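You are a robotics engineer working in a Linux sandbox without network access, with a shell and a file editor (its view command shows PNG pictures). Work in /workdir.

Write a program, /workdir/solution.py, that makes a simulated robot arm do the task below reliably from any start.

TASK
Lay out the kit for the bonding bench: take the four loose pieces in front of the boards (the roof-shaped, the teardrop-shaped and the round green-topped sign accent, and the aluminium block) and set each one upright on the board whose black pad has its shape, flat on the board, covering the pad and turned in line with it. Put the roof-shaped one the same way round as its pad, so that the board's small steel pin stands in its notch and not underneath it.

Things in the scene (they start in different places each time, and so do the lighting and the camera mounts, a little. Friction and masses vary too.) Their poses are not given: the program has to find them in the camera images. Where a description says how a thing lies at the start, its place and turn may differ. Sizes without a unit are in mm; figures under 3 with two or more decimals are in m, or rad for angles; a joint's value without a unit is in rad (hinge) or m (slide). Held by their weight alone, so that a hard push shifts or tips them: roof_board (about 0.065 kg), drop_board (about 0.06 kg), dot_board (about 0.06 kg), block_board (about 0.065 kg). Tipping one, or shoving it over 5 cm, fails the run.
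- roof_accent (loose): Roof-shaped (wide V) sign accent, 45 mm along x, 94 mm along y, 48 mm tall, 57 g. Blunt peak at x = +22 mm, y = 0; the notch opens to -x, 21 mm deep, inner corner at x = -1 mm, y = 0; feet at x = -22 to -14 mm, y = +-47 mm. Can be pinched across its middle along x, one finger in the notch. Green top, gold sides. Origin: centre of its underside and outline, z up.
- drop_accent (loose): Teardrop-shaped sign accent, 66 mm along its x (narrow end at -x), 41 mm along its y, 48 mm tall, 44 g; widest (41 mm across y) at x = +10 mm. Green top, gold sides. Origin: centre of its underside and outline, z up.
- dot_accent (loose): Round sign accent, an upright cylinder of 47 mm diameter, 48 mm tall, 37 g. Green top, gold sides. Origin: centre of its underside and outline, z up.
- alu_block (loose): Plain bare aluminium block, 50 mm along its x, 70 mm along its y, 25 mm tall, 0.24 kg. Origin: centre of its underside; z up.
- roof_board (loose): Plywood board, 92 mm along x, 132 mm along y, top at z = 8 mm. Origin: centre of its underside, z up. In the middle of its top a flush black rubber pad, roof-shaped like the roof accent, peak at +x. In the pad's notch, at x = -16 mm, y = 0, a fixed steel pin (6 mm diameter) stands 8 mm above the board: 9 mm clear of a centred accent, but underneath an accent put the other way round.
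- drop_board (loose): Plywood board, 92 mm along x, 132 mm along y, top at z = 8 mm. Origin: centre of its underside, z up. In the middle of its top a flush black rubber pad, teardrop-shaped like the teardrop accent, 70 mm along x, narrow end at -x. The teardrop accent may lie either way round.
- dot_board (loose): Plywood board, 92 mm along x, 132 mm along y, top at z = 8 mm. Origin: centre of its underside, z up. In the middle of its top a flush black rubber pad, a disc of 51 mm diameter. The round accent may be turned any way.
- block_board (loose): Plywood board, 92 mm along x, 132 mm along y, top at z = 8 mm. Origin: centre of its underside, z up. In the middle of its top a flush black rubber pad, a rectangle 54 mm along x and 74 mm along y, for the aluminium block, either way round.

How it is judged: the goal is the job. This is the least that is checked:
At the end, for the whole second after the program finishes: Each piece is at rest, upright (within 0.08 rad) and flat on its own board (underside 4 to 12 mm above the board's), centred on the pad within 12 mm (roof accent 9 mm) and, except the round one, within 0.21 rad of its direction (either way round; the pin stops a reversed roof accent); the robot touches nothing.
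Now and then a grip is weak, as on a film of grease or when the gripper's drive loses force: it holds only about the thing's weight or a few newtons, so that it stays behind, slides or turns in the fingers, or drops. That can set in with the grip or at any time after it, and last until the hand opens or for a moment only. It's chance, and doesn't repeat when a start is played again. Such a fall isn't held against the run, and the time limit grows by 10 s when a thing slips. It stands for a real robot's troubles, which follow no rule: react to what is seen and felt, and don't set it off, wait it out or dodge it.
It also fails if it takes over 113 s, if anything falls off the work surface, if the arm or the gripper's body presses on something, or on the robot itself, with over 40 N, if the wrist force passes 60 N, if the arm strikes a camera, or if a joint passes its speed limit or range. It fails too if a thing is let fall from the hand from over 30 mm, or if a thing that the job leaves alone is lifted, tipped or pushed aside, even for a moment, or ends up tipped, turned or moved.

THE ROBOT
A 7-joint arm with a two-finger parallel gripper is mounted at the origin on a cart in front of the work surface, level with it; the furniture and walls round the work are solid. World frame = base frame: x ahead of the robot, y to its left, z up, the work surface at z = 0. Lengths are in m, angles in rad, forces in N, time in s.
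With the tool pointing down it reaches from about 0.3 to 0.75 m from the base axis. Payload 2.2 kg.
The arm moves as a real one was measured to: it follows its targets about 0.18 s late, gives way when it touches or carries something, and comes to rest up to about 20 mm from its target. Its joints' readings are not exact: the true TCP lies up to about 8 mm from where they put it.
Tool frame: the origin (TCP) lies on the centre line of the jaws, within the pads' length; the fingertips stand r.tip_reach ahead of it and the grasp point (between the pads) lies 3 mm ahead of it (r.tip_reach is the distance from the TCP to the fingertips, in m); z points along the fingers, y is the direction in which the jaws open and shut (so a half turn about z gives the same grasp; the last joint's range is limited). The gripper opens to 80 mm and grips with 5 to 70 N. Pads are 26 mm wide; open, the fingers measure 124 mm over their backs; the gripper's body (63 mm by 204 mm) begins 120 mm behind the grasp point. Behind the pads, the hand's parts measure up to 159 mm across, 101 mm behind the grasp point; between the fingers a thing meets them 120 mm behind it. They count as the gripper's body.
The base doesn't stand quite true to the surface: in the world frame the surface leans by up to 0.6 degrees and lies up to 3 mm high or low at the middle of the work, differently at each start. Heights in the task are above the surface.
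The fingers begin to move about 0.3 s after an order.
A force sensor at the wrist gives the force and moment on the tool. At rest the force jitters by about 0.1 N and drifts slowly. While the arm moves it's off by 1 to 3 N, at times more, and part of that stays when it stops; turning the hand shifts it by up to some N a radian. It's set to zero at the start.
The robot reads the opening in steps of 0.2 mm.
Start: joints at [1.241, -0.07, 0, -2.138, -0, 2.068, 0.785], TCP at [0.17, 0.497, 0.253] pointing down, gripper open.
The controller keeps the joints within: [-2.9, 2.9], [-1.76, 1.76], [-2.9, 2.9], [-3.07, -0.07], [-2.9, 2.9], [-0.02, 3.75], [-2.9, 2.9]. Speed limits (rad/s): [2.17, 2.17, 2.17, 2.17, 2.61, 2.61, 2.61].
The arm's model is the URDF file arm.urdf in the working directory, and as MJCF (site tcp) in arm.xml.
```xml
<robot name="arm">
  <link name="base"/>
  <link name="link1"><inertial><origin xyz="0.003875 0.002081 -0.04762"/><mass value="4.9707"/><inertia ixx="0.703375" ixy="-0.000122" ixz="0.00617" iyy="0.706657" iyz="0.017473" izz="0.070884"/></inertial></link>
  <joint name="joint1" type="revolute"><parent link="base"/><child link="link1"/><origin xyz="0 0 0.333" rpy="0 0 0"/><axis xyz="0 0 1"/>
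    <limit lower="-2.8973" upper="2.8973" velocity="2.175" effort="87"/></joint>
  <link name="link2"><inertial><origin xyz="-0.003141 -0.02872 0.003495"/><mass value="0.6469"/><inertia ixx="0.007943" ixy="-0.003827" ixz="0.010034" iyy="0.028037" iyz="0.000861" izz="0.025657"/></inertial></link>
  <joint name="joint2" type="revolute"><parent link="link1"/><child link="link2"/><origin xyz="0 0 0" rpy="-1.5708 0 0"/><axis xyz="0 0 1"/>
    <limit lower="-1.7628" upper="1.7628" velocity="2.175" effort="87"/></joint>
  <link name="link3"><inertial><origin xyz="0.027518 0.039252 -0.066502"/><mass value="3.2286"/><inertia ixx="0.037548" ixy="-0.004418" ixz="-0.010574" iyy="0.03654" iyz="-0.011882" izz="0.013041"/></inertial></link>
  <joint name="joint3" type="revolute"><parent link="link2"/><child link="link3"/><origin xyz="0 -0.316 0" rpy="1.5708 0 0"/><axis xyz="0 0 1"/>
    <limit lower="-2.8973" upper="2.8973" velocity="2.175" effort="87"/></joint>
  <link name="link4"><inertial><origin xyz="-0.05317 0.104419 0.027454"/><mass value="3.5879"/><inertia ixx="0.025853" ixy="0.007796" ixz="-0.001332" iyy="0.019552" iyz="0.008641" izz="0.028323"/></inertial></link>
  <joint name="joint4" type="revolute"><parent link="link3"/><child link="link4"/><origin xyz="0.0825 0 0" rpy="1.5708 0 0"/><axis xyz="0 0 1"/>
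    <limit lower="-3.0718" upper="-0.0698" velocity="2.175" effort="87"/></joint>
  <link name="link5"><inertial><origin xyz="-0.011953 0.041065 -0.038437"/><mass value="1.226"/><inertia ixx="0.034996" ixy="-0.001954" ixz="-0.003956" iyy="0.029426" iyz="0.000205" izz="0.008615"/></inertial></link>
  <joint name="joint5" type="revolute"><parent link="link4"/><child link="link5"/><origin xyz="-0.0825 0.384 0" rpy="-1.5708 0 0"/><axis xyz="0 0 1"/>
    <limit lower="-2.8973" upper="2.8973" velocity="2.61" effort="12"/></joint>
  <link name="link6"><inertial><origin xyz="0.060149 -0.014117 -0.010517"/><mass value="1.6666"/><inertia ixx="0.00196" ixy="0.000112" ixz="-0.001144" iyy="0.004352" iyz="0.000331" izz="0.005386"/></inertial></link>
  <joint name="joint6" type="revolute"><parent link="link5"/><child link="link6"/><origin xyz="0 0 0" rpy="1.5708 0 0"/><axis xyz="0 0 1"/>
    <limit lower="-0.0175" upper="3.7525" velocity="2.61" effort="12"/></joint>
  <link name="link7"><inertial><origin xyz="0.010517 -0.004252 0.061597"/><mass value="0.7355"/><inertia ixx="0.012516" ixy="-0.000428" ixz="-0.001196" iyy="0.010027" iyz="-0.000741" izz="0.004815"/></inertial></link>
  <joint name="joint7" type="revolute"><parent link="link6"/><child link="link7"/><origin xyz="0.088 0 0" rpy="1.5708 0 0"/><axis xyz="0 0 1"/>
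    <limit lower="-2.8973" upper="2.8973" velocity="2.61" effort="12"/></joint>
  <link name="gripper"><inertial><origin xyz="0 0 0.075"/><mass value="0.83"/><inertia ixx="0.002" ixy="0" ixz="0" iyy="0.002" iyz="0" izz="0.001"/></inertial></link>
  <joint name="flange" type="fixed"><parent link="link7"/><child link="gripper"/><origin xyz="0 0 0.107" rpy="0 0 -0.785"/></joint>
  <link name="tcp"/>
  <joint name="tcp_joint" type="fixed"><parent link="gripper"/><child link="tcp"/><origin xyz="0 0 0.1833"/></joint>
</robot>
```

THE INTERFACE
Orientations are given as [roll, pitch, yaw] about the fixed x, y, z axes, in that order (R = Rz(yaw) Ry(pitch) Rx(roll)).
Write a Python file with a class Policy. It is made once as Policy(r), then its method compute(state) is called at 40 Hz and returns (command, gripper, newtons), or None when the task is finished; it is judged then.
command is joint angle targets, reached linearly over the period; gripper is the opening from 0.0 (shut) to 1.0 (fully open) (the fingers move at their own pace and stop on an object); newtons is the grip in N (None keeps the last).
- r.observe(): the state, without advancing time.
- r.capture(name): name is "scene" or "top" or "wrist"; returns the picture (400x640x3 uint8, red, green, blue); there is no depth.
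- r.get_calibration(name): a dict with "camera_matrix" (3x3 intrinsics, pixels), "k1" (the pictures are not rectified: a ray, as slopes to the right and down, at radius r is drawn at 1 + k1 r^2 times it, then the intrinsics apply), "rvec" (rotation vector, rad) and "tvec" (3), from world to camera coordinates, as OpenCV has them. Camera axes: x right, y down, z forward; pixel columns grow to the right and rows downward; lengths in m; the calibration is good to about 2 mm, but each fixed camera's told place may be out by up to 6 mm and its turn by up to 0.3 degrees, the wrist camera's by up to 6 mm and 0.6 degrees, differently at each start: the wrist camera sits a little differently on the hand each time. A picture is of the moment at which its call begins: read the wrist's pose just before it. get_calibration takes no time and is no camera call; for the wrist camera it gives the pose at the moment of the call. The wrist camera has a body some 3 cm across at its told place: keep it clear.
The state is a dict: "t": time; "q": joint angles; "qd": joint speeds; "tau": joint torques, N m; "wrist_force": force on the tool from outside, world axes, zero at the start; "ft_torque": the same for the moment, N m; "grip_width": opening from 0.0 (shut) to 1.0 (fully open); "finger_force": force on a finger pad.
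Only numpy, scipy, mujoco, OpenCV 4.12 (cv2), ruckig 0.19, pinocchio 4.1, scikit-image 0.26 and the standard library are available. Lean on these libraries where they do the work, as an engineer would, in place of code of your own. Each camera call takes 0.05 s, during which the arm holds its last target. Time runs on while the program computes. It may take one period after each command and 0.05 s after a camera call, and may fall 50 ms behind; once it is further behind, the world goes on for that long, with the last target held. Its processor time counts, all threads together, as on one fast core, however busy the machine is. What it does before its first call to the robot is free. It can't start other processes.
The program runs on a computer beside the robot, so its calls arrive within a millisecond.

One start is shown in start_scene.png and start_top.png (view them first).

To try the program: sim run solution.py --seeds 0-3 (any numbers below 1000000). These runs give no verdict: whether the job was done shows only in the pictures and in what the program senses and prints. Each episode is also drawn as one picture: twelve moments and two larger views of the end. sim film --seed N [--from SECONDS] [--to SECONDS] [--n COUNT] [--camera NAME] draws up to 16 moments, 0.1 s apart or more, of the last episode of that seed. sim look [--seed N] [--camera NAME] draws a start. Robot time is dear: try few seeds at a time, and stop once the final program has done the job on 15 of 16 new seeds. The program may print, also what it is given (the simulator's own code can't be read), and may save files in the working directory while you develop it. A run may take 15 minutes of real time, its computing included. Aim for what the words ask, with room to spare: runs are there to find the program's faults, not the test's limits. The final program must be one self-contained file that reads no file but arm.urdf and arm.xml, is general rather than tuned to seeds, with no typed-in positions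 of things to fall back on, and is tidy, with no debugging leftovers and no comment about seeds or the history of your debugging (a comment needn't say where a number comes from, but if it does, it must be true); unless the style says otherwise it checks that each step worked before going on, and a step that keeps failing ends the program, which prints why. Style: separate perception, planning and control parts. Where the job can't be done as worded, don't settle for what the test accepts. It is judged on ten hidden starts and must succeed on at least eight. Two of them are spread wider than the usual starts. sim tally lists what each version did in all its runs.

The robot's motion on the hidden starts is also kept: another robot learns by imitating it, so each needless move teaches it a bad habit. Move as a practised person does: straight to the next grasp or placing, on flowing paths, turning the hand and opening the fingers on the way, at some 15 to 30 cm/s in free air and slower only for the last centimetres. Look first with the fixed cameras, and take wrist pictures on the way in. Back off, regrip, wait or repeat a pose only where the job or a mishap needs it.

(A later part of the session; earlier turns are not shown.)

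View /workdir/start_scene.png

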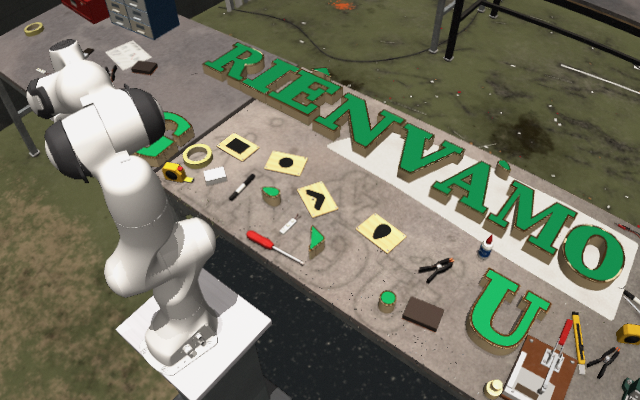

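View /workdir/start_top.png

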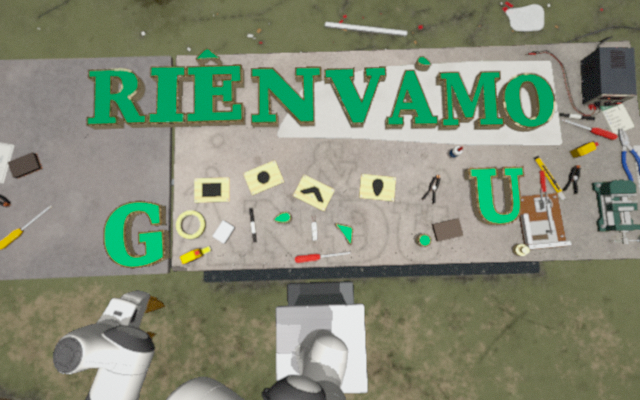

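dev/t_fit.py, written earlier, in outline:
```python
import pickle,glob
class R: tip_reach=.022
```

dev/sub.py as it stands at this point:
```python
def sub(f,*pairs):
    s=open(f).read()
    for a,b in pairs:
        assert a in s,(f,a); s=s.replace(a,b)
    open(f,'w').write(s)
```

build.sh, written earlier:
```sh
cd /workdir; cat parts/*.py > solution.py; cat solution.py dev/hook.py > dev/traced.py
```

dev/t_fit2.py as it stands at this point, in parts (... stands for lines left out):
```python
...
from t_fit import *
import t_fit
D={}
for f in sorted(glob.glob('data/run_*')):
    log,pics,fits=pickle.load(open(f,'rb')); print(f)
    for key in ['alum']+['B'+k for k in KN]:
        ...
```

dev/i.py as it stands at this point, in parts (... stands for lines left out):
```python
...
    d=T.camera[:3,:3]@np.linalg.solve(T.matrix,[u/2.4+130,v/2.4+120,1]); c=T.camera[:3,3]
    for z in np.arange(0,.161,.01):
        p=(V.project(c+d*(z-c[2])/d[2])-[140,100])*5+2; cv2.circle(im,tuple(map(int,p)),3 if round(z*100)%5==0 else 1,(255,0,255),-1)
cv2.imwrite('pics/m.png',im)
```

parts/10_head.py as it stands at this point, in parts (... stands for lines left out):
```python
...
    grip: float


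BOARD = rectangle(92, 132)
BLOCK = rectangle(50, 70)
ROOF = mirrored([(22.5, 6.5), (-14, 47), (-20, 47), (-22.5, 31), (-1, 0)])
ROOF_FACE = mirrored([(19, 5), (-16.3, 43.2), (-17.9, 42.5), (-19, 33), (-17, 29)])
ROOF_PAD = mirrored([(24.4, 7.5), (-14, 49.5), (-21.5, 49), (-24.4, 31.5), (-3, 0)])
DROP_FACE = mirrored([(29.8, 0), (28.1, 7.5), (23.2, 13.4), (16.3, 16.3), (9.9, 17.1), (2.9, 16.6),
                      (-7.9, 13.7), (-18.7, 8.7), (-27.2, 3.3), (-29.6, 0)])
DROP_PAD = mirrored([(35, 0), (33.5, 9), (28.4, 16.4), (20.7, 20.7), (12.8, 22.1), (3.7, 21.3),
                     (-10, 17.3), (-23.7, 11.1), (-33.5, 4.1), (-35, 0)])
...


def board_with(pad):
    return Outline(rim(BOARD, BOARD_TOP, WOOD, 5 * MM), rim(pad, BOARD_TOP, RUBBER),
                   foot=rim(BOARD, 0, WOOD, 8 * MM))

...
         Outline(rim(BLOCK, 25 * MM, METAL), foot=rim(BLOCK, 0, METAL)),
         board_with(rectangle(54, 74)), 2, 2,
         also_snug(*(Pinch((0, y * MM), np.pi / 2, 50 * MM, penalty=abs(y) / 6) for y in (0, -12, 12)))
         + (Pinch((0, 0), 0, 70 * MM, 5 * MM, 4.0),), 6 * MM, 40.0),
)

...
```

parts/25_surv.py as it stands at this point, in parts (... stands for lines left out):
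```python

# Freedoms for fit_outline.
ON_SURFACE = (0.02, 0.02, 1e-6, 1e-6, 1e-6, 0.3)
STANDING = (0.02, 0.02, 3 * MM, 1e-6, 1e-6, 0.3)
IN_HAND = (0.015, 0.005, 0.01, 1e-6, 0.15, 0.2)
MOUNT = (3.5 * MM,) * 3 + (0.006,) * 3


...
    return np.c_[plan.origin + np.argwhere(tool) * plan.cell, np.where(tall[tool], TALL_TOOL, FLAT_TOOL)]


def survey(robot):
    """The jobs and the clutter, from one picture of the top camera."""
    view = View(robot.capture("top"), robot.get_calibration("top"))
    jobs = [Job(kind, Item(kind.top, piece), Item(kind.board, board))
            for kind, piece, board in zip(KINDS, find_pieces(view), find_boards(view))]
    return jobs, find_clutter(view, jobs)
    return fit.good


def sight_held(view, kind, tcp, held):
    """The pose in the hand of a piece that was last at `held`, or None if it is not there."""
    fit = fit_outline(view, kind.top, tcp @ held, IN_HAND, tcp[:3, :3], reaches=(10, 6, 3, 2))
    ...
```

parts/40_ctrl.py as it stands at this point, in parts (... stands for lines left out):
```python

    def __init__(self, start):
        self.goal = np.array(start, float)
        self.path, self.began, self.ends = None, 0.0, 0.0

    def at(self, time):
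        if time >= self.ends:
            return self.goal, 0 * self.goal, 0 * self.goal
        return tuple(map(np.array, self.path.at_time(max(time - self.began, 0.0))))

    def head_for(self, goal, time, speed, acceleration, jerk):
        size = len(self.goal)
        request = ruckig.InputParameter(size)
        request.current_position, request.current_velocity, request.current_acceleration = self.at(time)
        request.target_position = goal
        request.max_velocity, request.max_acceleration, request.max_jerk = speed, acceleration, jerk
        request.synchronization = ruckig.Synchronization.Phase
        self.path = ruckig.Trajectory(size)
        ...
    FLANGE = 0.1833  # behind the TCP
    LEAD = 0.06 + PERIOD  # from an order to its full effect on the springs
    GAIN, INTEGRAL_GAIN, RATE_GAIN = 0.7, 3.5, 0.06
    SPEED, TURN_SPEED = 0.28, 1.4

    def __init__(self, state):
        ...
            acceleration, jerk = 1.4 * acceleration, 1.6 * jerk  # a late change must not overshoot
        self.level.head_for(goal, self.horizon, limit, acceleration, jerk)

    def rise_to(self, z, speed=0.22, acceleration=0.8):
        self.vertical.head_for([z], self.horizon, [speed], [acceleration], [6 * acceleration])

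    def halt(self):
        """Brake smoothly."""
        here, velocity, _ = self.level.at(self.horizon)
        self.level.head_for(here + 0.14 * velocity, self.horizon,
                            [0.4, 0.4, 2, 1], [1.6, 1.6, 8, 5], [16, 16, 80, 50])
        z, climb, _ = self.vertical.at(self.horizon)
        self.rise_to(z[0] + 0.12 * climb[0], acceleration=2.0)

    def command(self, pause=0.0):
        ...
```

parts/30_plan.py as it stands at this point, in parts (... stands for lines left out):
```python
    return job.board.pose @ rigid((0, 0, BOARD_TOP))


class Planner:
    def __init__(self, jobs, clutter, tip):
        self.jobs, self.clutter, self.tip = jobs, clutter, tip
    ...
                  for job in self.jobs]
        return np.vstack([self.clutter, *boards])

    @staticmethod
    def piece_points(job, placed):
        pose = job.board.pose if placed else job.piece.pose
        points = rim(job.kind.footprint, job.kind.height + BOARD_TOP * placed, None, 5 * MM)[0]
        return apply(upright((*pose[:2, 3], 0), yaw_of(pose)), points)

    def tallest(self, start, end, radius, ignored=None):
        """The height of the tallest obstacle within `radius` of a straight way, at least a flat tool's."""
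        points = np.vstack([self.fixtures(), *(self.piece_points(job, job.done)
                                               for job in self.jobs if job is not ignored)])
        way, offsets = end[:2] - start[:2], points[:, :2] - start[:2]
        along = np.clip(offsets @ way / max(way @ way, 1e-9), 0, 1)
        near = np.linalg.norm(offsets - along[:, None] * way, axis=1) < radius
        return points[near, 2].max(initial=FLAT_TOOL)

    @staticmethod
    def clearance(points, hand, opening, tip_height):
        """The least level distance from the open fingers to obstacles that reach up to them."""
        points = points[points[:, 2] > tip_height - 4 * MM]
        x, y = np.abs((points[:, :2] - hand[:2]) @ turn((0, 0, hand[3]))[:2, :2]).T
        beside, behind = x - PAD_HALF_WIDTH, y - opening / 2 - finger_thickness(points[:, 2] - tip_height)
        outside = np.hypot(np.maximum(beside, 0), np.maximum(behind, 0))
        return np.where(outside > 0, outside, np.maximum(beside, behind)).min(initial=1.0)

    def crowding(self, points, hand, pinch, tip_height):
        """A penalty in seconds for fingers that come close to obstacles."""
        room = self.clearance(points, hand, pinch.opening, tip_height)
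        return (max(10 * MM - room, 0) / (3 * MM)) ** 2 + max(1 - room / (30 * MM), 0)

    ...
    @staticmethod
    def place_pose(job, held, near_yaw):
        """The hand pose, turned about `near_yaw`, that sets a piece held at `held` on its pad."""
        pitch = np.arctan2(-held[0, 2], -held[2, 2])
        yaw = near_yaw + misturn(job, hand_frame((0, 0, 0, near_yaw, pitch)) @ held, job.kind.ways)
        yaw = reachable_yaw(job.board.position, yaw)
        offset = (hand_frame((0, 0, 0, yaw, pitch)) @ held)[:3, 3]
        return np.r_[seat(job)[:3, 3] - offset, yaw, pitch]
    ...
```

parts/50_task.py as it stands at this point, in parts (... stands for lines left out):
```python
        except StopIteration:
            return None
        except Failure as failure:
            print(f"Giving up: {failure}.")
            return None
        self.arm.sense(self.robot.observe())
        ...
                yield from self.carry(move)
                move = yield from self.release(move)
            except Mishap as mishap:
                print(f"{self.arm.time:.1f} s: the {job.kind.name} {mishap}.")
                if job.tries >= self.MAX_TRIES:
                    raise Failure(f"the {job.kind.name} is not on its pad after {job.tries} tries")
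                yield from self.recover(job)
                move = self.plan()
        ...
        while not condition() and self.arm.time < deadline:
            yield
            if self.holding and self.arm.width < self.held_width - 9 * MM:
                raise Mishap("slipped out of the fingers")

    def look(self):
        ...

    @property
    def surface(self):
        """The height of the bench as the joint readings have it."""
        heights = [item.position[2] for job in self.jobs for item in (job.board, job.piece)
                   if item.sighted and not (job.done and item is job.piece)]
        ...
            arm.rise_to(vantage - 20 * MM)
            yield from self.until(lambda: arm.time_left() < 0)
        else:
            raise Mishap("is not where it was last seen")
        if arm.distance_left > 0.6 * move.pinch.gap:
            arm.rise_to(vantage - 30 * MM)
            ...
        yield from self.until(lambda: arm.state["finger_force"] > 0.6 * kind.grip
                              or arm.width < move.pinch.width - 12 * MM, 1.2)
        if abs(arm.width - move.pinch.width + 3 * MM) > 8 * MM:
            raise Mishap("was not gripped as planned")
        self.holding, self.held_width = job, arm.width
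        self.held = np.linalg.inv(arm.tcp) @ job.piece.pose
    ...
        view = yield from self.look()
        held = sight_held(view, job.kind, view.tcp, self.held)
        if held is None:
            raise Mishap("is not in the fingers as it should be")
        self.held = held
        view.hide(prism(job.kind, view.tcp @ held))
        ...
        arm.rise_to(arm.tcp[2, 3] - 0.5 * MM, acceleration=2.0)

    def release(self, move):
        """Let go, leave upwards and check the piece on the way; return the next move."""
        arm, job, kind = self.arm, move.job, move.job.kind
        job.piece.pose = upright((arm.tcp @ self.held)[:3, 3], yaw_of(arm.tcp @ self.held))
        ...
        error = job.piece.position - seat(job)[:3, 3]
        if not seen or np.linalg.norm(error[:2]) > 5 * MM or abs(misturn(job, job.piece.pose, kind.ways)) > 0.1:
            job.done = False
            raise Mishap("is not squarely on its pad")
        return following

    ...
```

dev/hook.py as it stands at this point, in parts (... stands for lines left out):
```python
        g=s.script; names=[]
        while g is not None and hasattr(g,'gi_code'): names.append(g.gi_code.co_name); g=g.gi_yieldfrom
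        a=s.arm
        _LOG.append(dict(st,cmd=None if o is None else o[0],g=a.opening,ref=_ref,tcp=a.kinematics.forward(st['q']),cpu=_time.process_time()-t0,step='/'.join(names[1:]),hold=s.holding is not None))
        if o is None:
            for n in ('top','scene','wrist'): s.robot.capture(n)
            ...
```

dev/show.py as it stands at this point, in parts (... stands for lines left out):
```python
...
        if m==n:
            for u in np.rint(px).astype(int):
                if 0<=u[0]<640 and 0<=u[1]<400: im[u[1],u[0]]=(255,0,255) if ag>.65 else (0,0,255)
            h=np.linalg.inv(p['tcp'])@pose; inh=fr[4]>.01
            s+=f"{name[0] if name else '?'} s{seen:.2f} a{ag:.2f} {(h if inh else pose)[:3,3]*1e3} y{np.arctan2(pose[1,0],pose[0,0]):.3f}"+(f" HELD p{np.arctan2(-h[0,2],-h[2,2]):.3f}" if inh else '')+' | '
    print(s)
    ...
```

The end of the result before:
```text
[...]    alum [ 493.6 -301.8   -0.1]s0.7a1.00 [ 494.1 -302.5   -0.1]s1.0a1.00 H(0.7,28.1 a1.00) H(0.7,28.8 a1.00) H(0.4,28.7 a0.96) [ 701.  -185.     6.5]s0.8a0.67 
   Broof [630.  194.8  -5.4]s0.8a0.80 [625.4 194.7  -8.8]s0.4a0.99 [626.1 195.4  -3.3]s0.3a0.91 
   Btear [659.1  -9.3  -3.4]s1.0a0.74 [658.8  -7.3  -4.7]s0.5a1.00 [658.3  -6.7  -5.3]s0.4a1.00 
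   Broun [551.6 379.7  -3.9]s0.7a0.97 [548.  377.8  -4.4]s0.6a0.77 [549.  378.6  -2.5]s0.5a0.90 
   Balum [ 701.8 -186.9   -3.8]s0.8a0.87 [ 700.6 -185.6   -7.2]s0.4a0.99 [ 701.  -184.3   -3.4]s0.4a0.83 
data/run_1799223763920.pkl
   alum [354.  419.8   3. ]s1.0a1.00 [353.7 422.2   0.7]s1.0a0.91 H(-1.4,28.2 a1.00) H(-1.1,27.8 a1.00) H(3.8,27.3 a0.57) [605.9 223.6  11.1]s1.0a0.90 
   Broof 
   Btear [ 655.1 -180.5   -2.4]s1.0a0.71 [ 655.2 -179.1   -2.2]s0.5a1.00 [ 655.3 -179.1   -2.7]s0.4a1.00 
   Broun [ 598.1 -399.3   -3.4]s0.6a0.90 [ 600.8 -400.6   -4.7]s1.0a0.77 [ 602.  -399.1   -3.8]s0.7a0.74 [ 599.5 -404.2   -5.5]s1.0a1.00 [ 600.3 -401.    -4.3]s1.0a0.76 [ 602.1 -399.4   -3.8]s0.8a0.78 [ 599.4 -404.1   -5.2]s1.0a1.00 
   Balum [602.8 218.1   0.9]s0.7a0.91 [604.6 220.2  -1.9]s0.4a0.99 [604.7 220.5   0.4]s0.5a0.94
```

```bash
cd /workdir; cat > dev/t_lat.py <<'E'
import sys; sys.path.insert(0,'dev')
from t_fit import *
exec(open('parts/40_ctrl.py').read()); kin=Kinematics()
ims=[]
for f in sorted(glob.glob('data/run_*')):
    log,pics,fits=pickle.load(open(f,'rb')); print(f); X=[];Y=[]
    for key in list(KN)+['B'+k for k in KN]:
        rows=[]
        for n,px,seen,ag,pose,name,fr in fits:
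            if name!=[key] or fr[4]>.01 or ag<.85 or seen<.3: continue
            p=pics[n]; kin.forward(p['st']['q']); v=kin.jacobian()[:3]@p['st']['qd']
            if np.linalg.norm(pose[:2,3]-p['tcp'][:2,3])<.17: rows.append((v,pose[:3,3],p['tcp'][:3,3]))
        for a,b in zip(rows,rows[1:]):
            if np.linalg.norm(a[1]-b[1])<.02:
                X.append(b[0]-a[0]); Y.append(b[1]-a[1])
                if f in sorted(glob.glob('data/run_*'))[5:6]: print('  ',key,X[-1]*100,Y[-1]*1e3)
    X=np.array(X);Y=np.array(Y); print('   ms',(X*Y).sum(0)/(X*X).sum(0)*1e3,'rms before',Y.std(0)*1e3,'after',(Y-X*(X*Y).sum(0)/(X*X).sum(0)).std(0)*1e3)
    for n,px,seen,ag,pose,name,fr in fits:
        if name and name[0][0]=='B' and f in sorted(glob.glob('data/run_*'))[5:6]:
            c=np.clip(px.mean(0).astype(int),(105,105),(535,295)); im=cv2.resize(pics[n]['im'][c[1]-105:c[1]+105,c[0]-105:c[0]+105,::-1],None,fx=2.3,fy=2.3,interpolation=cv2.INTER_CUBIC)
            for u in (px-c+105.5)*2.3: cv2.circle(im,tuple(map(int,u)),1,(255,0,255),-1)
            ims.append(im)
ims+=[ims[0]*0]*(-len(ims)%4)
cv2.imwrite('pics/m.png',np.vstack([np.hstack(ims[i:i+4]) for i in range(0,len(ims),4)]))
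E
python3 dev/t_lat.py
```

View /workdir/pics/m.png

```text
data/run_1799223614917.pkl
   ms [2.8 7.9 3.4] rms before [0.9 1.2 1.3] after [0.7 1.  1.2]
data/run_1799223696908.pkl
   ms [0.3 1.7 1.7] rms before [0.2 1.2 2.3] after [0.2 1.1 2.2]
data/run_1799223709553.pkl
   ms [4.4 3.3 7.9] rms before [0.8 0.5 2. ] after [0.7 0.5 1.7]
data/run_1799223711742.pkl
   ms [ 6.6 -1.4  3.2] rms before [1.2 0.8 1.3] after [1.  0.8 1.1]
data/run_1799223714092.pkl
   ms [4.2 3.9 8.4] rms before [1.8 1.9 2.7] after [1.8 1.9 2.5]
data/run_1799223743492.pkl
   roof [23.7  0.9 -5.7] [ 2.3 -3.3  0.3]
   tear [-15.   12.1   3.7] [ 0.9  2.4 -1.3]
   roun [15.2  8.5 -2.1] [-0.2 -2.4 -6.7]
   alum [ 6.9 17.3 -3.7] [ 0.4 -0.8 -0.3]
   Broof [ -9.2 -10.7  18.3] [-0.4  0.7  4.7]
   Btear [-10.8  11.1  19.5] [-0.5  0.7 -0.6]
   Balum [-13.5  -6.   -3. ] [-1.2  1.4 -3.2]
   ms [ 4.6 -2.1 11.6] rms before [1.1 1.9 3.2] after [0.8 1.9 2.8]
data/run_1799223763920.pkl
   ms [ 0.1  6.8 -9. ] rms before [4.1 3.  2.6] after [4.1 3.1 2.3]
```

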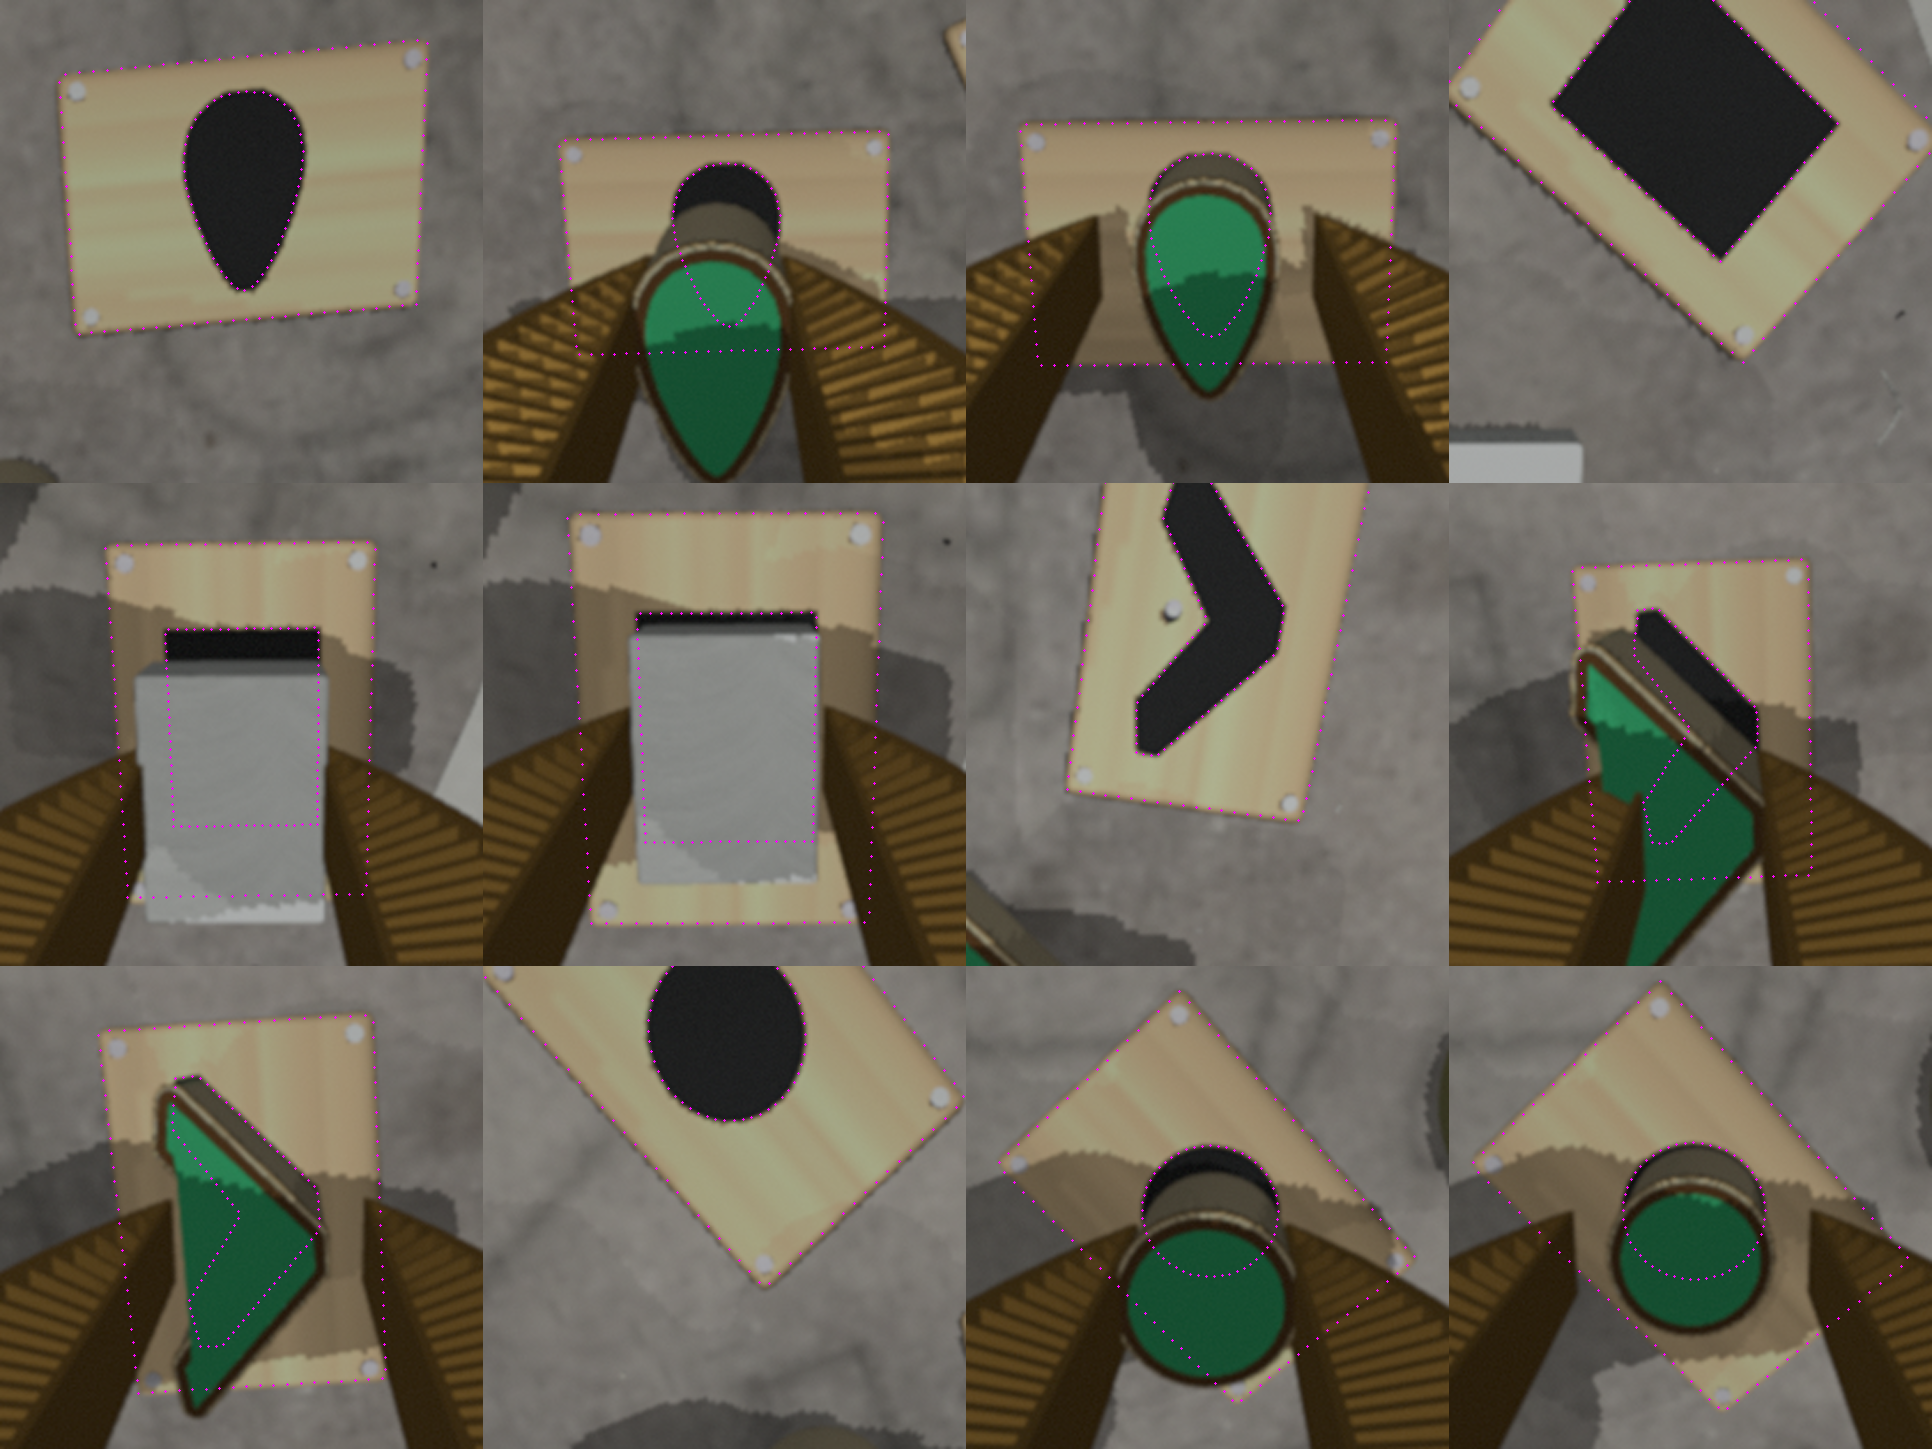

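```bash
cd /workdir; python3 - <<'E'
import sys; sys.path.insert(0,'dev'); from sub import sub
sub('parts/10_head.py',
("BOARD = rectangle(92, 132)\n","BOARD = rectangle(92, 132)\nBOARD_FACE = rectangle(91.3, 131.3)\n"),
("Outline(rim(BOARD, BOARD_TOP, WOOD, 5 * MM)","Outline(rim(BOARD_FACE, BOARD_TOP, WOOD, 5 * MM)"),
('''mirrored([(29.8, 0), (28.1, 7.5), (23.2, 13.4), (16.3, 16.3), (9.9, 17.1), (2.9, 16.6),
                      (-7.9, 13.7), (-18.7, 8.7), (-27.2, 3.3), (-29.6, 0)])''',
'''mirrored([(30.2, 0), (28.5, 7.6), (23.5, 13.6), (16.5, 16.6), (10, 17.4), (2.9, 16.9),
                      (-8, 13.9), (-19, 8.8), (-27.6, 3.4), (-30, 0)])'''),
("6 * MM, 40.0)","7 * MM, 40.0)"))
s=open('parts/25_surv.py').read()
s=s.replace('''STANDING = (0.02, 0.02, 3 * MM, 1e-6, 1e-6, 0.3)
IN_HAND = (0.015, 0.005, 0.01, 1e-6, 0.15, 0.2)
''','''STANDING = (0.02, 0.02, 2 * MM, 1e-6, 1e-6, 0.3)
FALLEN = (0.02, 0.02, 0.01, 0.15, 0.15, 0.3)
HELD_FAST = (3 * MM, 3 * MM, 1.5 * MM, 1e-6, 1e-6, 0.1)
SLIPPED = (0.015, 3 * MM, 0.01, 1e-6, 0.15, 0.1)
''')
s=s[:s.index('def sight_held')]+'''def sight_held(view, kind, held):
    """The pose in the hand of a piece that was last at `held`, or None if it is not there.

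    The piece is taken to have stayed put unless a slide or a swing fits the picture better.
    """
    def fit(start, freedom, reaches):
        return fit_outline(view, kind.top, view.tcp @ start, freedom, view.tcp[:3, :3], reaches=reaches)

    best = fit(held, HELD_FAST, (4, 2))
    if best.agreement < 0.9:
        slips = [(0, 0), (0.012, 0), (0.024, 0), (0.004, 0.35), (0.004, -0.35)]
        other = max((fit(rigid((0, 0, slide), turn((0, swing, 0))) @ held, SLIPPED, (9, 4, 2))
                     for slide, swing in slips), key=lambda f: f.agreement * (f.seen > 0.3))
        if other.agreement > max(best.agreement + 0.15, 0.85):
            best = other
    return np.linalg.inv(view.tcp) @ best.pose if best.agreement > 0.45 else None


def find_fallen(view, kind, around, reach):
    """The pose of a piece that stands, or leans on something, near a point; else None."""
    fits = []
    for lift in (0, 15 * MM):
        _, start = match_near(view, kind.top, rigid(around + (0, 0, lift)), reach, all_turns(kind.symmetry))
        level = fit_outline(view, kind.top, start, STANDING)
        leaning = fit_outline(view, kind.top, start, FALLEN, reaches=(6, 4, 3, 2))
        fits.append(leaning if leaning.agreement > level.agreement + 0.1 else level)
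    best = max(fits, key=lambda fit: fit.agreement * (fit.seen > 0.5))
    return best.pose if best.seen > 0.5 and best.agreement > 0.8 and tilt_of(best.pose) < 0.7 else None

'''
open('parts/25_surv.py','w').write(s)
sub('parts/40_ctrl.py',
('''        self.path, self.began, self.ends = None, 0.0, 0.0
''','''        self.path, self.began, self.ends = None, 0.0, 0.0
        self.drift = 0 * self.goal  # the velocity with which it passes the goal and goes on
'''),
("            return self.goal, 0 * self.goal, 0 * self.goal","            return self.goal + self.drift * (time - self.ends), self.drift, 0 * self.drift"),
("acceleration, jerk):\n        size","acceleration, jerk, drift=0.0):\n        size"),
("        request.target_position = goal\n","        self.drift = np.full(size, drift)\n        request.target_position, request.target_velocity = goal, self.drift\n"),
('''speed=0.22, acceleration=0.8):
        self.vertical.head_for([z], self.horizon, [speed], [acceleration], [6 * acceleration])
''','''speed=0.22, acceleration=0.8):
        climb = abs(self.vertical.at(self.horizon)[1][0])
        self.vertical.head_for([z], self.horizon, [max(speed, climb)], [acceleration], [6 * acceleration])

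    def lower_past(self, z):
        """Come down to `z` and creep on from there until told otherwise."""
        here, climb, _ = self.vertical.at(self.horizon)
        z = min(z, here[0] - 2 * MM - max(-climb[0], 0) * 0.2)
        self.vertical.head_for([z], self.horizon, [0.15], [0.5], [3.0], -self.CREEP)
'''),("SPEED, TURN_SPEED = 0.28, 1.4","SPEED, TURN_SPEED, CREEP = 0.28, 1.4, 0.025"))
s=open('parts/40_ctrl.py').read().replace('rise_to','go_to_height'); open('parts/40_ctrl.py','w').write(s)
sub('parts/30_plan.py',
('''    def tallest(self, start, end, radius, ignored=None):
        """The height of the tallest obstacle within `radius` of a straight way, at least a flat tool's."""''',
'''    def tallest(self, start, end, radius, ignored=None, least=FLAT_TOOL):
        """The height of the tallest obstacle within `radius` of a straight way."""'''),("max(initial=FLAT_TOOL)","max(initial=least)"),
('''        points = rim(job.kind.footprint, job.kind.height + BOARD_TOP * placed, None, 5 * MM)[0]
''','''        lift = BOARD_TOP if placed else max(pose[2, 3] - job.board.position[2], 0)
        points = rim(job.kind.footprint, job.kind.height + lift, None, 5 * MM)[0]
'''),
('''class Planner:''','''def is_seated(job, tolerance=5 * MM):
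    error = job.piece.position - seat(job)[:3, 3]
    return (np.hypot(*error[:2]) < tolerance and abs(error[2]) < 8 * MM and tilt_of(job.piece.pose) < 0.08
            and abs(misturn(job, job.piece.pose, job.kind.ways)) < 0.08)


class Planner:'''),
("        pitch = np.arctan2(-held[0, 2], -held[2, 2])\n","        pitch = np.arctan2(-held[0, 2], -held[2, 2])\n        pitch = np.clip(pitch, -0.6, 0.6) if abs(pitch) > 0.04 else 0.0\n"))
E
cat > parts/50_task.py <<'E'

# ---------------------------------------------------------------------- task

class Mishap(Exception):
    """A step did not work; the piece has to be taken again."""


@dataclass
class Hold:
    """A piece in the fingers."""
    job: Job
    pose: np.ndarray  # in the hand
    width: float
    first_depth: float = 0.0  # of its underside below the TCP when it was gripped
    looked: float = 0.0  # when its last picture was taken
    weakened: bool = False  # the finger force has dipped since then

    @property
    def depth(self):
        return prism(self.job.kind, self.pose)[:, 2].max()

    @property
    def slide(self):
        return self.depth - self.first_depth


class Policy:
    """Each step is a generator, and each `yield` lets one control period pass."""
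    MAX_TRIES = 5
    MARGIN = 15 * MM  # over obstacles
    HAND_RADIUS = 75 * MM  # of the open fingers, as far up as obstacles reach
    VIEW_HEIGHT = 42 * MM  # of the fingertips over a piece for its last picture
    SEARCH_HEIGHT = 0.17
    FINGER_DELAY = 0.3
    TOUCH_FORCE, BUMP_FORCE = 2.5, 6.0  # when creeping, and when moving faster

    def __init__(self, r):
        self.robot, self.tip = r, r.tip_reach
        self.arm = Arm(r.observe())
        self.eye = WristEye(r, self.arm.tcp)
        self.jobs = self.planner = self.hold = None
        self.script = self.run()

    def compute(self, state):
        self.arm.sense(state)
        try:
            pause = next(self.script)
        except StopIteration:
            return None
        self.arm.sense(self.robot.observe())
        return self.arm.command(pause or 0.0)

    def run(self):
        try:
            self.jobs, clutter = survey(self.robot)
            self.planner = Planner(self.jobs, clutter, self.tip)
            move = self.plan()
            while move:
                move = yield from self.attempt(move)
        except Failure as failure:
            print(f"Giving up: {failure}.")
            self.arm.halt()
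        yield from self.settle()

    def attempt(self, move):
        """Try to put one piece on its pad; return the move to make next."""
        job = move.job
        job.tries += 1
        try:
            yield from self.approach(move)
            yield from self.grip(move)
            yield from self.lift(move)
            yield from self.carry(move)
            yield from self.place(move)
            return (yield from self.release(move))
        except Mishap as mishap:
            print(f"{self.arm.time:.1f} s: the {job.kind.name} {mishap}.")
        yield from self.recover(move)
        if not job.done and job.tries >= self.MAX_TRIES:
            raise Failure(f"the {job.kind.name} is not on its pad after {job.tries} tries")
        move = self.plan()
        if move is None:
            self.arm.go_to_height(max(self.leaving_height(job, None), self.arm.goal[2]))
        return move

    def plan(self):
        move = None if all(job.done for job in self.jobs) else self.planner.next_move(self.arm.goal)
        self.arm.sense(self.robot.observe())
        return move

    # What is felt and seen.

    @property
    def items(self):
        return [item for job in self.jobs for item in (job.piece, job.board)]

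    @property
    def surface(self):
        """The height of the bench as the joint readings have it."""
        boards = [job.board.position[2] for job in self.jobs if job.board.sighted]
        pieces = [job.piece.position[2] for job in self.jobs if job.piece.sighted]
        return np.median(boards or pieces or [0.0])

    @property
    def upward_force(self):
        return self.arm.state["wrist_force"][2]

    @property
    def hand_emptied(self):
        return self.arm.width < self.hold.width - 9 * MM

    def until(self, condition, timeout=8.0):
        """Let the motion run until a condition holds, feeling the grip meanwhile."""
        deadline = self.arm.time + timeout
        while not condition() and self.arm.time < deadline:
            yield
            if self.hold and self.hand_emptied:
                raise Mishap("slipped out of the fingers")
            if self.hold and self.arm.state["finger_force"] < 0.5 * self.arm.grip:
                self.hold.weakened = True

    def settle(self):
        yield from self.until(lambda: self.arm.time_left() < 0)

    def look(self):
        yield CAPTURE_TIME
        self.arm.sense(self.robot.observe())
        view = self.eye.capture(self.arm.tcp, self.arm.width, self.hold is None)
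        self.arm.sense(self.robot.observe())
        return view

    def in_view(self, item):
        """Whether the goal is near and the wrist camera has a fair view of the item."""
        arm, hold = self.arm, self.hold
        if arm.distance_left > 0.16 or arm.time_left(arm.level) > 1.1:
            return False
        screen = hold and prism(hold.job.kind, arm.tcp @ hold.pose)
        return (arm.time_left(arm.level) < 0.5
                or self.eye.would_see(item, arm.tcp, arm.width, screen) > (0.5 if hold else 0.75))

    def sight_job(self, view, job):
        """Update a standing piece and its board; say whether the piece was seen."""
        before, first = job.piece.position.copy(), not any(item.sighted for item in self.items)
        seen = sight(view, job.piece)
        if seen and first:  # the top camera's error is much the same for all that it found
            shift = (job.piece.position - before) * (1, 1, 0)
            self.planner.clutter += shift
            for item in self.items:
                if item is not job.piece:
                    item.pose = rigid(shift) @ item.pose
        view.hide(prism(job.kind, job.piece.pose))
        if seen:
            sight(view, job.board)
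        return seen

    def watch_held(self, move):
        """Take a picture of the held piece and its board, and work out anew where to put it."""
        hold, job = self.hold, move.job
        view = yield from self.look()
        pose = sight_held(view, job.kind, hold.pose)
        if pose is None:
            raise Mishap("is not in the fingers as it should be")
        hold.pose, hold.looked, hold.weakened = pose, self.arm.time, False
        view.hide(prism(job.kind, view.tcp @ pose))
        sight(view, job.board)
        move.place = self.planner.place_pose(job, pose, move.place[3])

    # Heights.

    def over_obstacles(self, goal):
        """The least TCP height for going straight to a goal."""
        radius, depth, carried = self.HAND_RADIUS, self.tip, None
        if self.hold:
            radius, depth, carried = 0.065, self.hold.depth, self.hold.job
        return self.surface + depth + self.planner.tallest(self.arm.tcp[:3, 3], goal, radius, carried) + self.MARGIN

    def vantage(self, job):
        return job.piece.position[2] + job.kind.height + self.VIEW_HEIGHT + self.tip

    def leaving_height(self, job, following):
        if following is None:
            return self.vantage(job)
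        return max(self.over_obstacles(following.pick), self.vantage(following.job))

    def set_off(self, goal, height):
        """Head for a goal at a height, as soon as the hand is over the nearest obstacles."""
        arm, here = self.arm, self.arm.tcp[:3, 3]
        if height > here[2]:
            arm.go_to_height(height)
            way = goal[:3] - here
            near = here + way * min(1.0, 0.04 / max(np.linalg.norm(way), 1e-6))
            clear = min(self.over_obstacles(near), height) - self.MARGIN - 6 * MM
            yield from self.until(lambda: arm.tcp[2, 3] > clear)
            arm.travel(goal)
        else:
            arm.travel(goal)
            arm.go_to_height(height, np.clip((here[2] - height) / max(arm.time_left(arm.level) - 0.7, 0.1), 0.03, 0.2))

    # The steps for one piece.

    def approach(self, move):
        """Bring the open fingers round the piece, correcting the aim from pictures on the way in."""
        arm, job, pinch = self.arm, move.job, move.pinch
        vantage = self.vantage(job)

        def aim():
            seen = self.sight_job((yield from self.look()), job)
            move.pick = self.planner.pinch_pose(job.kind, pinch, job.piece.pose, move.pick[3])
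            arm.travel(move.pick)
            return seen

        def descend():
            arm.go_to_height(move.pick[2], 0.18, 0.45)

        off = np.abs(move.pick - arm.goal)
        if job.piece.sighted and np.hypot(*off[:2]) < 8 * MM and off[3:].max() < 0.15:
            arm.travel(move.pick)  # a second grip, with the fingers still round the piece
            arm.opening = pinch.opening
            return

        yield from self.set_off(move.pick, max(self.over_obstacles(move.pick), vantage))
        arm.opening = pinch.opening
        yield from self.until(lambda: self.in_view(job.piece))
        if (yield from aim()):
            yield from self.until(lambda: arm.time_left(arm.level) < 0.45)
            descend()
        else:
            arm.go_to_height(vantage)
        yield from self.until(lambda: arm.time_left(arm.level) < 0.2 and arm.tcp[2, 3] < vantage + 5 * MM)
        if not (yield from aim()):
            raise Mishap("is not where it was last seen")
        if arm.distance_left > 0.7 * pinch.gap + 2 * MM:
            arm.go_to_height(vantage - self.VIEW_HEIGHT + 8 * MM, 0.18, 0.45)
            yield from self.until(lambda: arm.distance_left < 0.5 * pinch.gap, 1.5)

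    def grip(self, move):
        arm, job, kind = self.arm, move.job, move.job.kind
        arm.go_to_height(move.pick[2], 0.18, 0.45)
        baseline = self.upward_force
        for lead in (self.FINGER_DELAY + 0.1, 0.0):
            yield from self.until(lambda: arm.time_left() < lead or self.upward_force - baseline > self.BUMP_FORCE)
            if arm.tcp[2, 3] > move.pick[2] + 5 * MM and self.upward_force - baseline > self.BUMP_FORCE:
                raise Mishap("or something beside it stopped the fingers")
            arm.opening, arm.grip = 0.0, kind.grip
        least = move.pinch.width - 11 * MM
        yield from self.until(lambda: arm.state["finger_force"] > 0.6 * kind.grip or arm.width < least, 0.9)
        if not least < arm.width < move.pinch.width + 5 * MM:
            raise Mishap("was not gripped as planned")
        if arm.state["finger_force"] < 0.6 * kind.grip:
            raise Mishap("is gripped too weakly")
        self.hold = Hold(job, self.planner.pose_in_hand(move, arm.tcp), arm.width)

    def lift(self, move):
        """Start upwards, and compare two pictures to see that the piece comes along."""
        arm, hold = self.arm, self.hold
        start = arm.tcp[2, 3]
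        arm.go_to_height(max(self.over_obstacles(move.place), start + 30 * MM))
        yield from self.watch_held(move)
        hold.first_depth = hold.depth
        yield from self.until(lambda: arm.tcp[2, 3] > start + 14 * MM)
        yield from self.watch_held(move)
        if hold.slide > 5 * MM:
            raise Mishap("did not come up with the hand")

    def carry(self, move):
        """Cross to the board, keeping an eye on the piece."""
        arm, hold, job = self.arm, self.hold, move.job

        def picture_due():
            since = arm.time - hold.looked
            return since > 0.7 or (hold.weakened and since > 0.15)

        yield from self.set_off(move.place, max(self.over_obstacles(move.place), move.place[2] + 25 * MM))
        while True:
            yield from self.until(lambda: picture_due() or self.in_view(job.board))
            arriving = self.in_view(job.board)
            yield from self.watch_held(move)
            if arriving:
                return arm.travel(move.place)
            if self.over_obstacles(move.place) > arm.goal[2] + 3 * MM:
                arm.go_to_height(self.over_obstacles(move.place))
            here, stop = arm.tcp[:3, 3], arm.reference(arm.time + 0.3)
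            if hold.slide > 8 * MM and self.planner.tallest(here, stop, 0.07, job, least=0.0) == 0:
                raise Mishap("is sliding in the fingers")

    def place(self, move):
        arm, job = self.arm, move.job
        yield from self.until(lambda: arm.time_left(arm.level) < 0.4)
        if job.board.sighted:
            arm.lower_past(move.place[2] + 5 * MM)
        yield from self.until(lambda: arm.time_left(arm.level) < 0.2)
        yield from self.watch_held(move)
        if not job.board.sighted:
            raise Failure(f"the wrist camera does not show the board for the {job.kind.name}")
        arm.travel(move.place)
        if arm.time_left(arm.level) > 0.55:
            arm.go_to_height(move.place[2] + 18 * MM)
            yield from self.until(lambda: arm.time_left(arm.level) < 0.3)
        yield from self.touch_down(move.place[2])

    def touch_down(self, expected):
        """Lower the held piece until it is felt to stand, or has had ample way to."""
        arm = self.arm
        baseline = self.upward_force

        def pressing():
            creeping = arm.time_left(arm.vertical) < 0.1
            return self.upward_force - baseline > (self.TOUCH_FORCE if creeping else self.BUMP_FORCE)

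        def past():
            return arm.reference(arm.time)[2] < expected - 7 * MM

        while not past():
            arm.lower_past(expected + 5 * MM)
            yield from self.until(lambda: pressing() or past())
            if arm.tcp[2, 3] < expected + 8 * MM:
                break
            arm.go_to_height(arm.tcp[2, 3] - 4 * MM, acceleration=2.0)  # early: does the force last?
            yield from self.settle()
            if self.upward_force - baseline > self.TOUCH_FORCE:
                break
        arm.yielding = True
        arm.go_to_height(arm.tcp[2, 3] - 1 * MM, acceleration=2.0)

    def let_go(self, move):
        standing = self.arm.tcp @ self.hold.pose
        move.job.piece.pose = upright(standing[:3, 3], yaw_of(standing))
        self.hold, self.arm.opening = None, move.pinch.opening
        yield

    def until_open(self, move):
        yield from self.until(lambda: self.arm.width > move.pinch.width + 3 * MM, 1.5)
        self.arm.yielding = False

    def release(self, move):
        """Let go, leave upwards and check the piece on the way; return the next move."""
        arm, job = self.arm, move.job
        yield from self.let_go(move)
        job.done = True
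        following = self.plan()
        yield from self.until_open(move)
        arm.go_to_height(self.leaving_height(job, following))
        top = job.piece.position[2] + job.kind.height
        yield from self.until(lambda: arm.tcp[2, 3] - self.tip > top - 12 * MM)
        job.done = self.sight_job((yield from self.look()), job) and is_seated(job)
        if not job.done:
            raise Mishap("is not squarely on its pad")
        return following

    # After a mishap.

    def recover(self, move):
        """Get the piece standing free and find out where it is."""
        arm, job = self.arm, move.job
        arm.halt()
        if self.hold:
            last_held = (arm.tcp @ self.hold.pose)[:3, 3]
            try:
                yield from self.settle()
                yield from self.touch_down(self.surface + self.hold.depth)
                yield from self.let_go(move)
            except Mishap:
                job.piece.pose, self.hold = rigid((*last_held[:2], self.surface)), None
                job.piece.sighted = False
                arm.halt()
        arm.opening = move.pinch.opening
        yield from self.until_open(move)
        yield from self.settle()
        if not (job.piece.sighted and self.sight_job((yield from self.look()), job)):
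            yield from self.search(job)
        job.done = is_seated(job)

    def search(self, job):
        """Look for a lost piece from higher up, then with the fixed cameras, then from other sides."""
        arm = self.arm
        around = np.array([*job.piece.position[:2], self.surface])
        arm.go_to_height(self.SEARCH_HEIGHT)
        yield from self.until(lambda: arm.tcp[2, 3] > self.SEARCH_HEIGHT - 0.07)
        arm.opening = MAX_OPENING
        yaw = arm.goal[3]
        for turning in (0.0, 1.2, -1.2):
            arm.travel(np.array([*around, reachable_yaw(around, yaw + turning), 0.0]))
            yield from self.settle()
            for camera in ("wrist", "top", "scene"):
                view = (yield from self.look()) if camera == "wrist" else fixed_view(self.robot, camera)
                for other in self.jobs:
                    if other is job:
                        continue
                    if camera == "wrist" and np.linalg.norm(other.piece.position - around) < 0.15:
                        if self.sight_job(view, other) and other.done:
                            other.done = is_seated(other, 7 * MM)
                    view.hide(prism(other.kind, other.piece.pose))
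                pose = find_fallen(view, job.kind, around, 0.13 if camera == "wrist" else 0.25)
                arm.sense(self.robot.observe())
                if pose is not None:
                    job.piece.pose, job.piece.sighted = pose, camera == "wrist"
                    return
        raise Failure(f"the {job.kind.name} is not standing anywhere near where it was lost")
E
python3 - <<'E'
import sys; sys.path.insert(0,'dev'); from sub import sub
sub('parts/25_surv.py',('''def survey(robot):
    """The jobs and the clutter, from one picture of the top camera."""
    view = View(robot.capture("top"), robot.get_calibration("top"))
''','''def fixed_view(robot, camera):
    return View(robot.capture(camera), robot.get_calibration(camera))


def survey(robot):
    """The jobs and the clutter, from one picture of the top camera."""
    view = fixed_view(robot, "top")
'''))
sub('parts/30_plan.py',('''    @staticmethod
    def place_pose''','''    @staticmethod
    def pose_in_hand(move, tcp):
        """Where a piece is once the jaws have centred and squared it."""
        held = np.linalg.inv(tcp) @ move.job.piece.pose
        across = turn((0, 0, move.pinch.yaw))[:, 1] if move.job.kind.symmetry else held[1, :3] * (1, 1, 0)
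        across = held[:3, :3] @ across / np.linalg.norm(across)
        squaring = turn(np.cross(across, (0, np.sign(across[1]), 0)))
        held = rigid(rotation=squaring) @ held
        held[1, 3] -= apply(held, np.array([*move.pinch.centre, 0]))[1]
        return held

    @staticmethod
    def place_pose'''))
sub('dev/hook.py',("s.holding is not None","s.hold is not None"))
sub('dev/show.py',("inh=fr[4]>.01","inh=fr[0]<.02"))
E
sh dev/build.sh; cat > dev/t_held.py <<'E'
import sys,time; sys.path.insert(0,'dev')
from t_fit import *
# in-hand tracking on recorded pictures, started from deliberately wrong poses
for f in sorted(glob.glob('data/run_*'))[:7]:
    log,pics,fits=pickle.load(open(f,'rb'))
    for key in ('alum','tear'):
      for slide,swing in ((0,0),(-.015,0),(0,.25)):
        s=f'{key} {slide} {swing} '
        for n,px,seen,ag,pose,name,fr in fits:
            if name!=[key]: continue
            if fr[4]<.01: st=pose; h=None; continue
            v=mk(pics[n])
            if h is None:
                o=KN[key].top; h=np.linalg.inv(v.tcp)@upright(apply(pose,o.centre)-o.centre,yaw_of(pose)); h[2,3]=.028 if key=='alum' else .041
            t=time.process_time(); g=sight_held(v,KN[key],rigid((0,0,slide),turn((0,swing,0)))@h); t=time.process_time()-t
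            s+='None ' if g is None else f"({g[0,3]*1e3:.1f},{g[2,3]*1e3:.1f} p{np.arctan2(-g[0,2],-g[2,2]):.2f} {t*1e3:.0f}ms) "
        print(s)
E
python3 dev/t_held.py
```

```text
alum 0 0 (-0.4,27.3 p0.00 2ms) (-0.3,27.5 p0.00 14ms) (-0.4,28.1 p0.00 2ms) 
alum -0.015 0 (-0.7,27.7 p-0.01 13ms) (-0.5,27.6 p-0.00 13ms) (-0.6,28.2 p-0.00 13ms) 
alum 0 0.25 (-0.5,27.4 p-0.00 13ms) (-0.5,27.6 p-0.00 13ms) (-0.6,28.1 p-0.01 13ms) 
tear 0 0 (-10.1,41.7 p-0.00 1ms) (-10.1,41.8 p-0.00 1ms) (-10.2,41.9 p-0.00 1ms) 
tear -0.015 0 (-12.2,43.3 p-0.03 10ms) (-12.3,43.3 p-0.03 10ms) (-12.1,43.3 p-0.03 10ms) 
tear 0 0.25 (-11.7,43.0 p-0.02 10ms) (-11.7,43.0 p-0.02 10ms) (-11.6,43.0 p-0.02 10ms) 
alum 0 0 (2.2,26.8 p-0.00 14ms) (2.2,26.7 p-0.00 13ms) (-3.6,34.6 p-0.15 13ms) 
alum -0.015 0 (0.4,28.7 p0.26 13ms) (-0.1,29.1 p0.25 13ms) (-3.3,34.5 p-0.14 13ms) 
alum 0 0.25 None (-2.6,33.2 p-0.12 13ms) (-3.4,34.5 p-0.14 13ms) 
tear 0 0 (6.9,40.8 p-0.00 1ms) (7.0,40.7 p-0.00 1ms) (7.0,40.8 p-0.00 1ms) 
tear -0.015 0 (5.9,41.5 p-0.02 10ms) (5.9,41.6 p-0.02 10ms) (5.7,41.9 p-0.02 10ms) 
tear 0 0.25 (7.1,40.6 p0.00 10ms) (6.8,40.9 p-0.00 10ms) (6.9,40.9 p-0.00 10ms) 
alum 0 0 (0.8,28.5 p0.00 2ms) (0.7,28.6 p0.00 2ms) (0.9,28.2 p0.00 2ms) 
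alum -0.015 0 (-1.1,12.9 p0.00 13ms) (0.6,28.8 p-0.00 13ms) (1.2,27.9 p0.01 13ms) 
alum 0 0.25 (0.7,28.7 p-0.00 13ms) (0.6,28.8 p0.00 13ms) (1.1,28.1 p0.01 13ms) 
tear 0 0 (7.7,43.9 p-0.00 1ms) (7.8,43.9 p-0.00 1ms) (7.8,44.0 p-0.00 1ms) 
tear -0.015 0 (4.8,46.6 p-0.04 10ms) (5.1,46.6 p-0.04 10ms) (5.2,46.5 p-0.04 10ms) 
tear 0 0.25 (7.0,45.0 p-0.01 10ms) (7.6,44.7 p0.00 10ms) (7.0,45.2 p-0.01 9ms) 
alum 0 0 (0.2,27.9 p0.00 2ms) (0.1,28.2 p0.00 1ms) (0.2,28.1 p0.00 1ms) 
alum -0.015 0 (-0.5,28.5 p-0.01 13ms) (5.3,13.0 p0.48 13ms) (-0.6,29.2 p-0.02 13ms) 
alum 0 0.25 (0.5,27.5 p0.01 13ms) (-0.1,28.5 p-0.01 13ms) (0.2,28.1 p-0.00 13ms) 
tear 0 0 (4.0,41.4 p-0.00 1ms) (4.1,41.4 p-0.00 1ms) (4.1,41.4 p-0.00 1ms) 
tear -0.015 0 (4.3,41.3 p0.00 9ms) (4.2,41.5 p-0.00 9ms) (4.2,41.5 p-0.00 9ms) 
tear 0 0.25 (5.2,40.5 p0.02 9ms) (5.0,40.8 p0.01 9ms) (4.9,41.0 p0.01 9ms) 
alum 0 0 (1.8,27.1 p-0.00 2ms) (1.8,27.2 p-0.00 2ms) (1.8,27.2 p-0.00 1ms) 
alum -0.015 0 (1.2,27.8 p-0.02 13ms) (1.0,28.2 p-0.03 13ms) (0.3,29.2 p-0.04 12ms) 
alum 0 0.25 (1.1,28.0 p-0.02 12ms) (0.9,28.4 p-0.03 13ms) (0.3,29.3 p-0.04 14ms) 
tear 0 0 (-6.6,41.8 p-0.00 1ms) (-6.7,41.7 p-0.00 1ms) (-6.7,41.9 p-0.00 1ms) 
tear -0.015 0 (-8.9,43.5 p-0.04 10ms) (-8.2,42.9 p-0.02 9ms) (-8.3,43.1 p-0.02 9ms) 
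tear 0 0.25 (-8.8,43.5 p-0.03 9ms) (-8.1,42.9 p-0.02 9ms) (-8.0,43.0 p-0.02 9ms) 
alum 0 0 (0.8,28.1 p0.00 2ms) (1.2,28.1 p0.00 2ms) (0.9,28.1 p0.00 1ms) 
alum -0.015 0 (0.3,28.7 p-0.02 13ms) (1.8,27.4 p0.02 13ms) (-0.7,29.9 p-0.03 13ms) 
alum 0 0.25 (0.5,28.4 p-0.02 13ms) (1.9,27.2 p0.02 14ms) (-0.6,30.1 p-0.04 13ms) 
tear 0 0 (-10.2,41.3 p-0.00 1ms) (-10.2,41.4 p-0.00 1ms) (-10.2,41.4 p-0.00 1ms) 
tear -0.015 0 (-12.2,42.8 p-0.03 9ms) (-12.7,43.1 p-0.03 9ms) (-12.1,42.6 p-0.02 9ms) 
tear 0 0.25 (-11.9,42.6 p-0.02 9ms) (-12.2,42.8 p-0.03 9ms) (-12.1,42.8 p-0.03 9ms) 
alum 0 0 (-1.4,28.1 p0.00 2ms) (-1.2,28.0 p0.00 2ms) (-1.0,27.9 p0.00 1ms) 
alum -0.015 0 (-1.5,28.2 p-0.00 13ms) (-1.0,27.6 p0.01 13ms) (-0.7,27.5 p0.01 13ms) 
alum 0 0.25 (-1.4,28.2 p-0.00 12ms) (-1.0,27.6 p0.01 13ms) (8.6,35.2 p0.31 13ms) 
tear 0 0 (-8.8,40.2 p-0.00 1ms) (-8.9,40.3 p-0.00 1ms) (-8.9,40.4 p-0.00 1ms) 
tear -0.015 0 (-10.7,41.2 p-0.03 10ms) (-10.6,41.3 p-0.03 10ms) (-10.4,41.1 p-0.02 10ms) 
tear 0 0.25 (-10.5,41.1 p-0.03 10ms) (-10.6,41.3 p-0.03 10ms) (-10.4,41.2 p-0.02 9ms)
```

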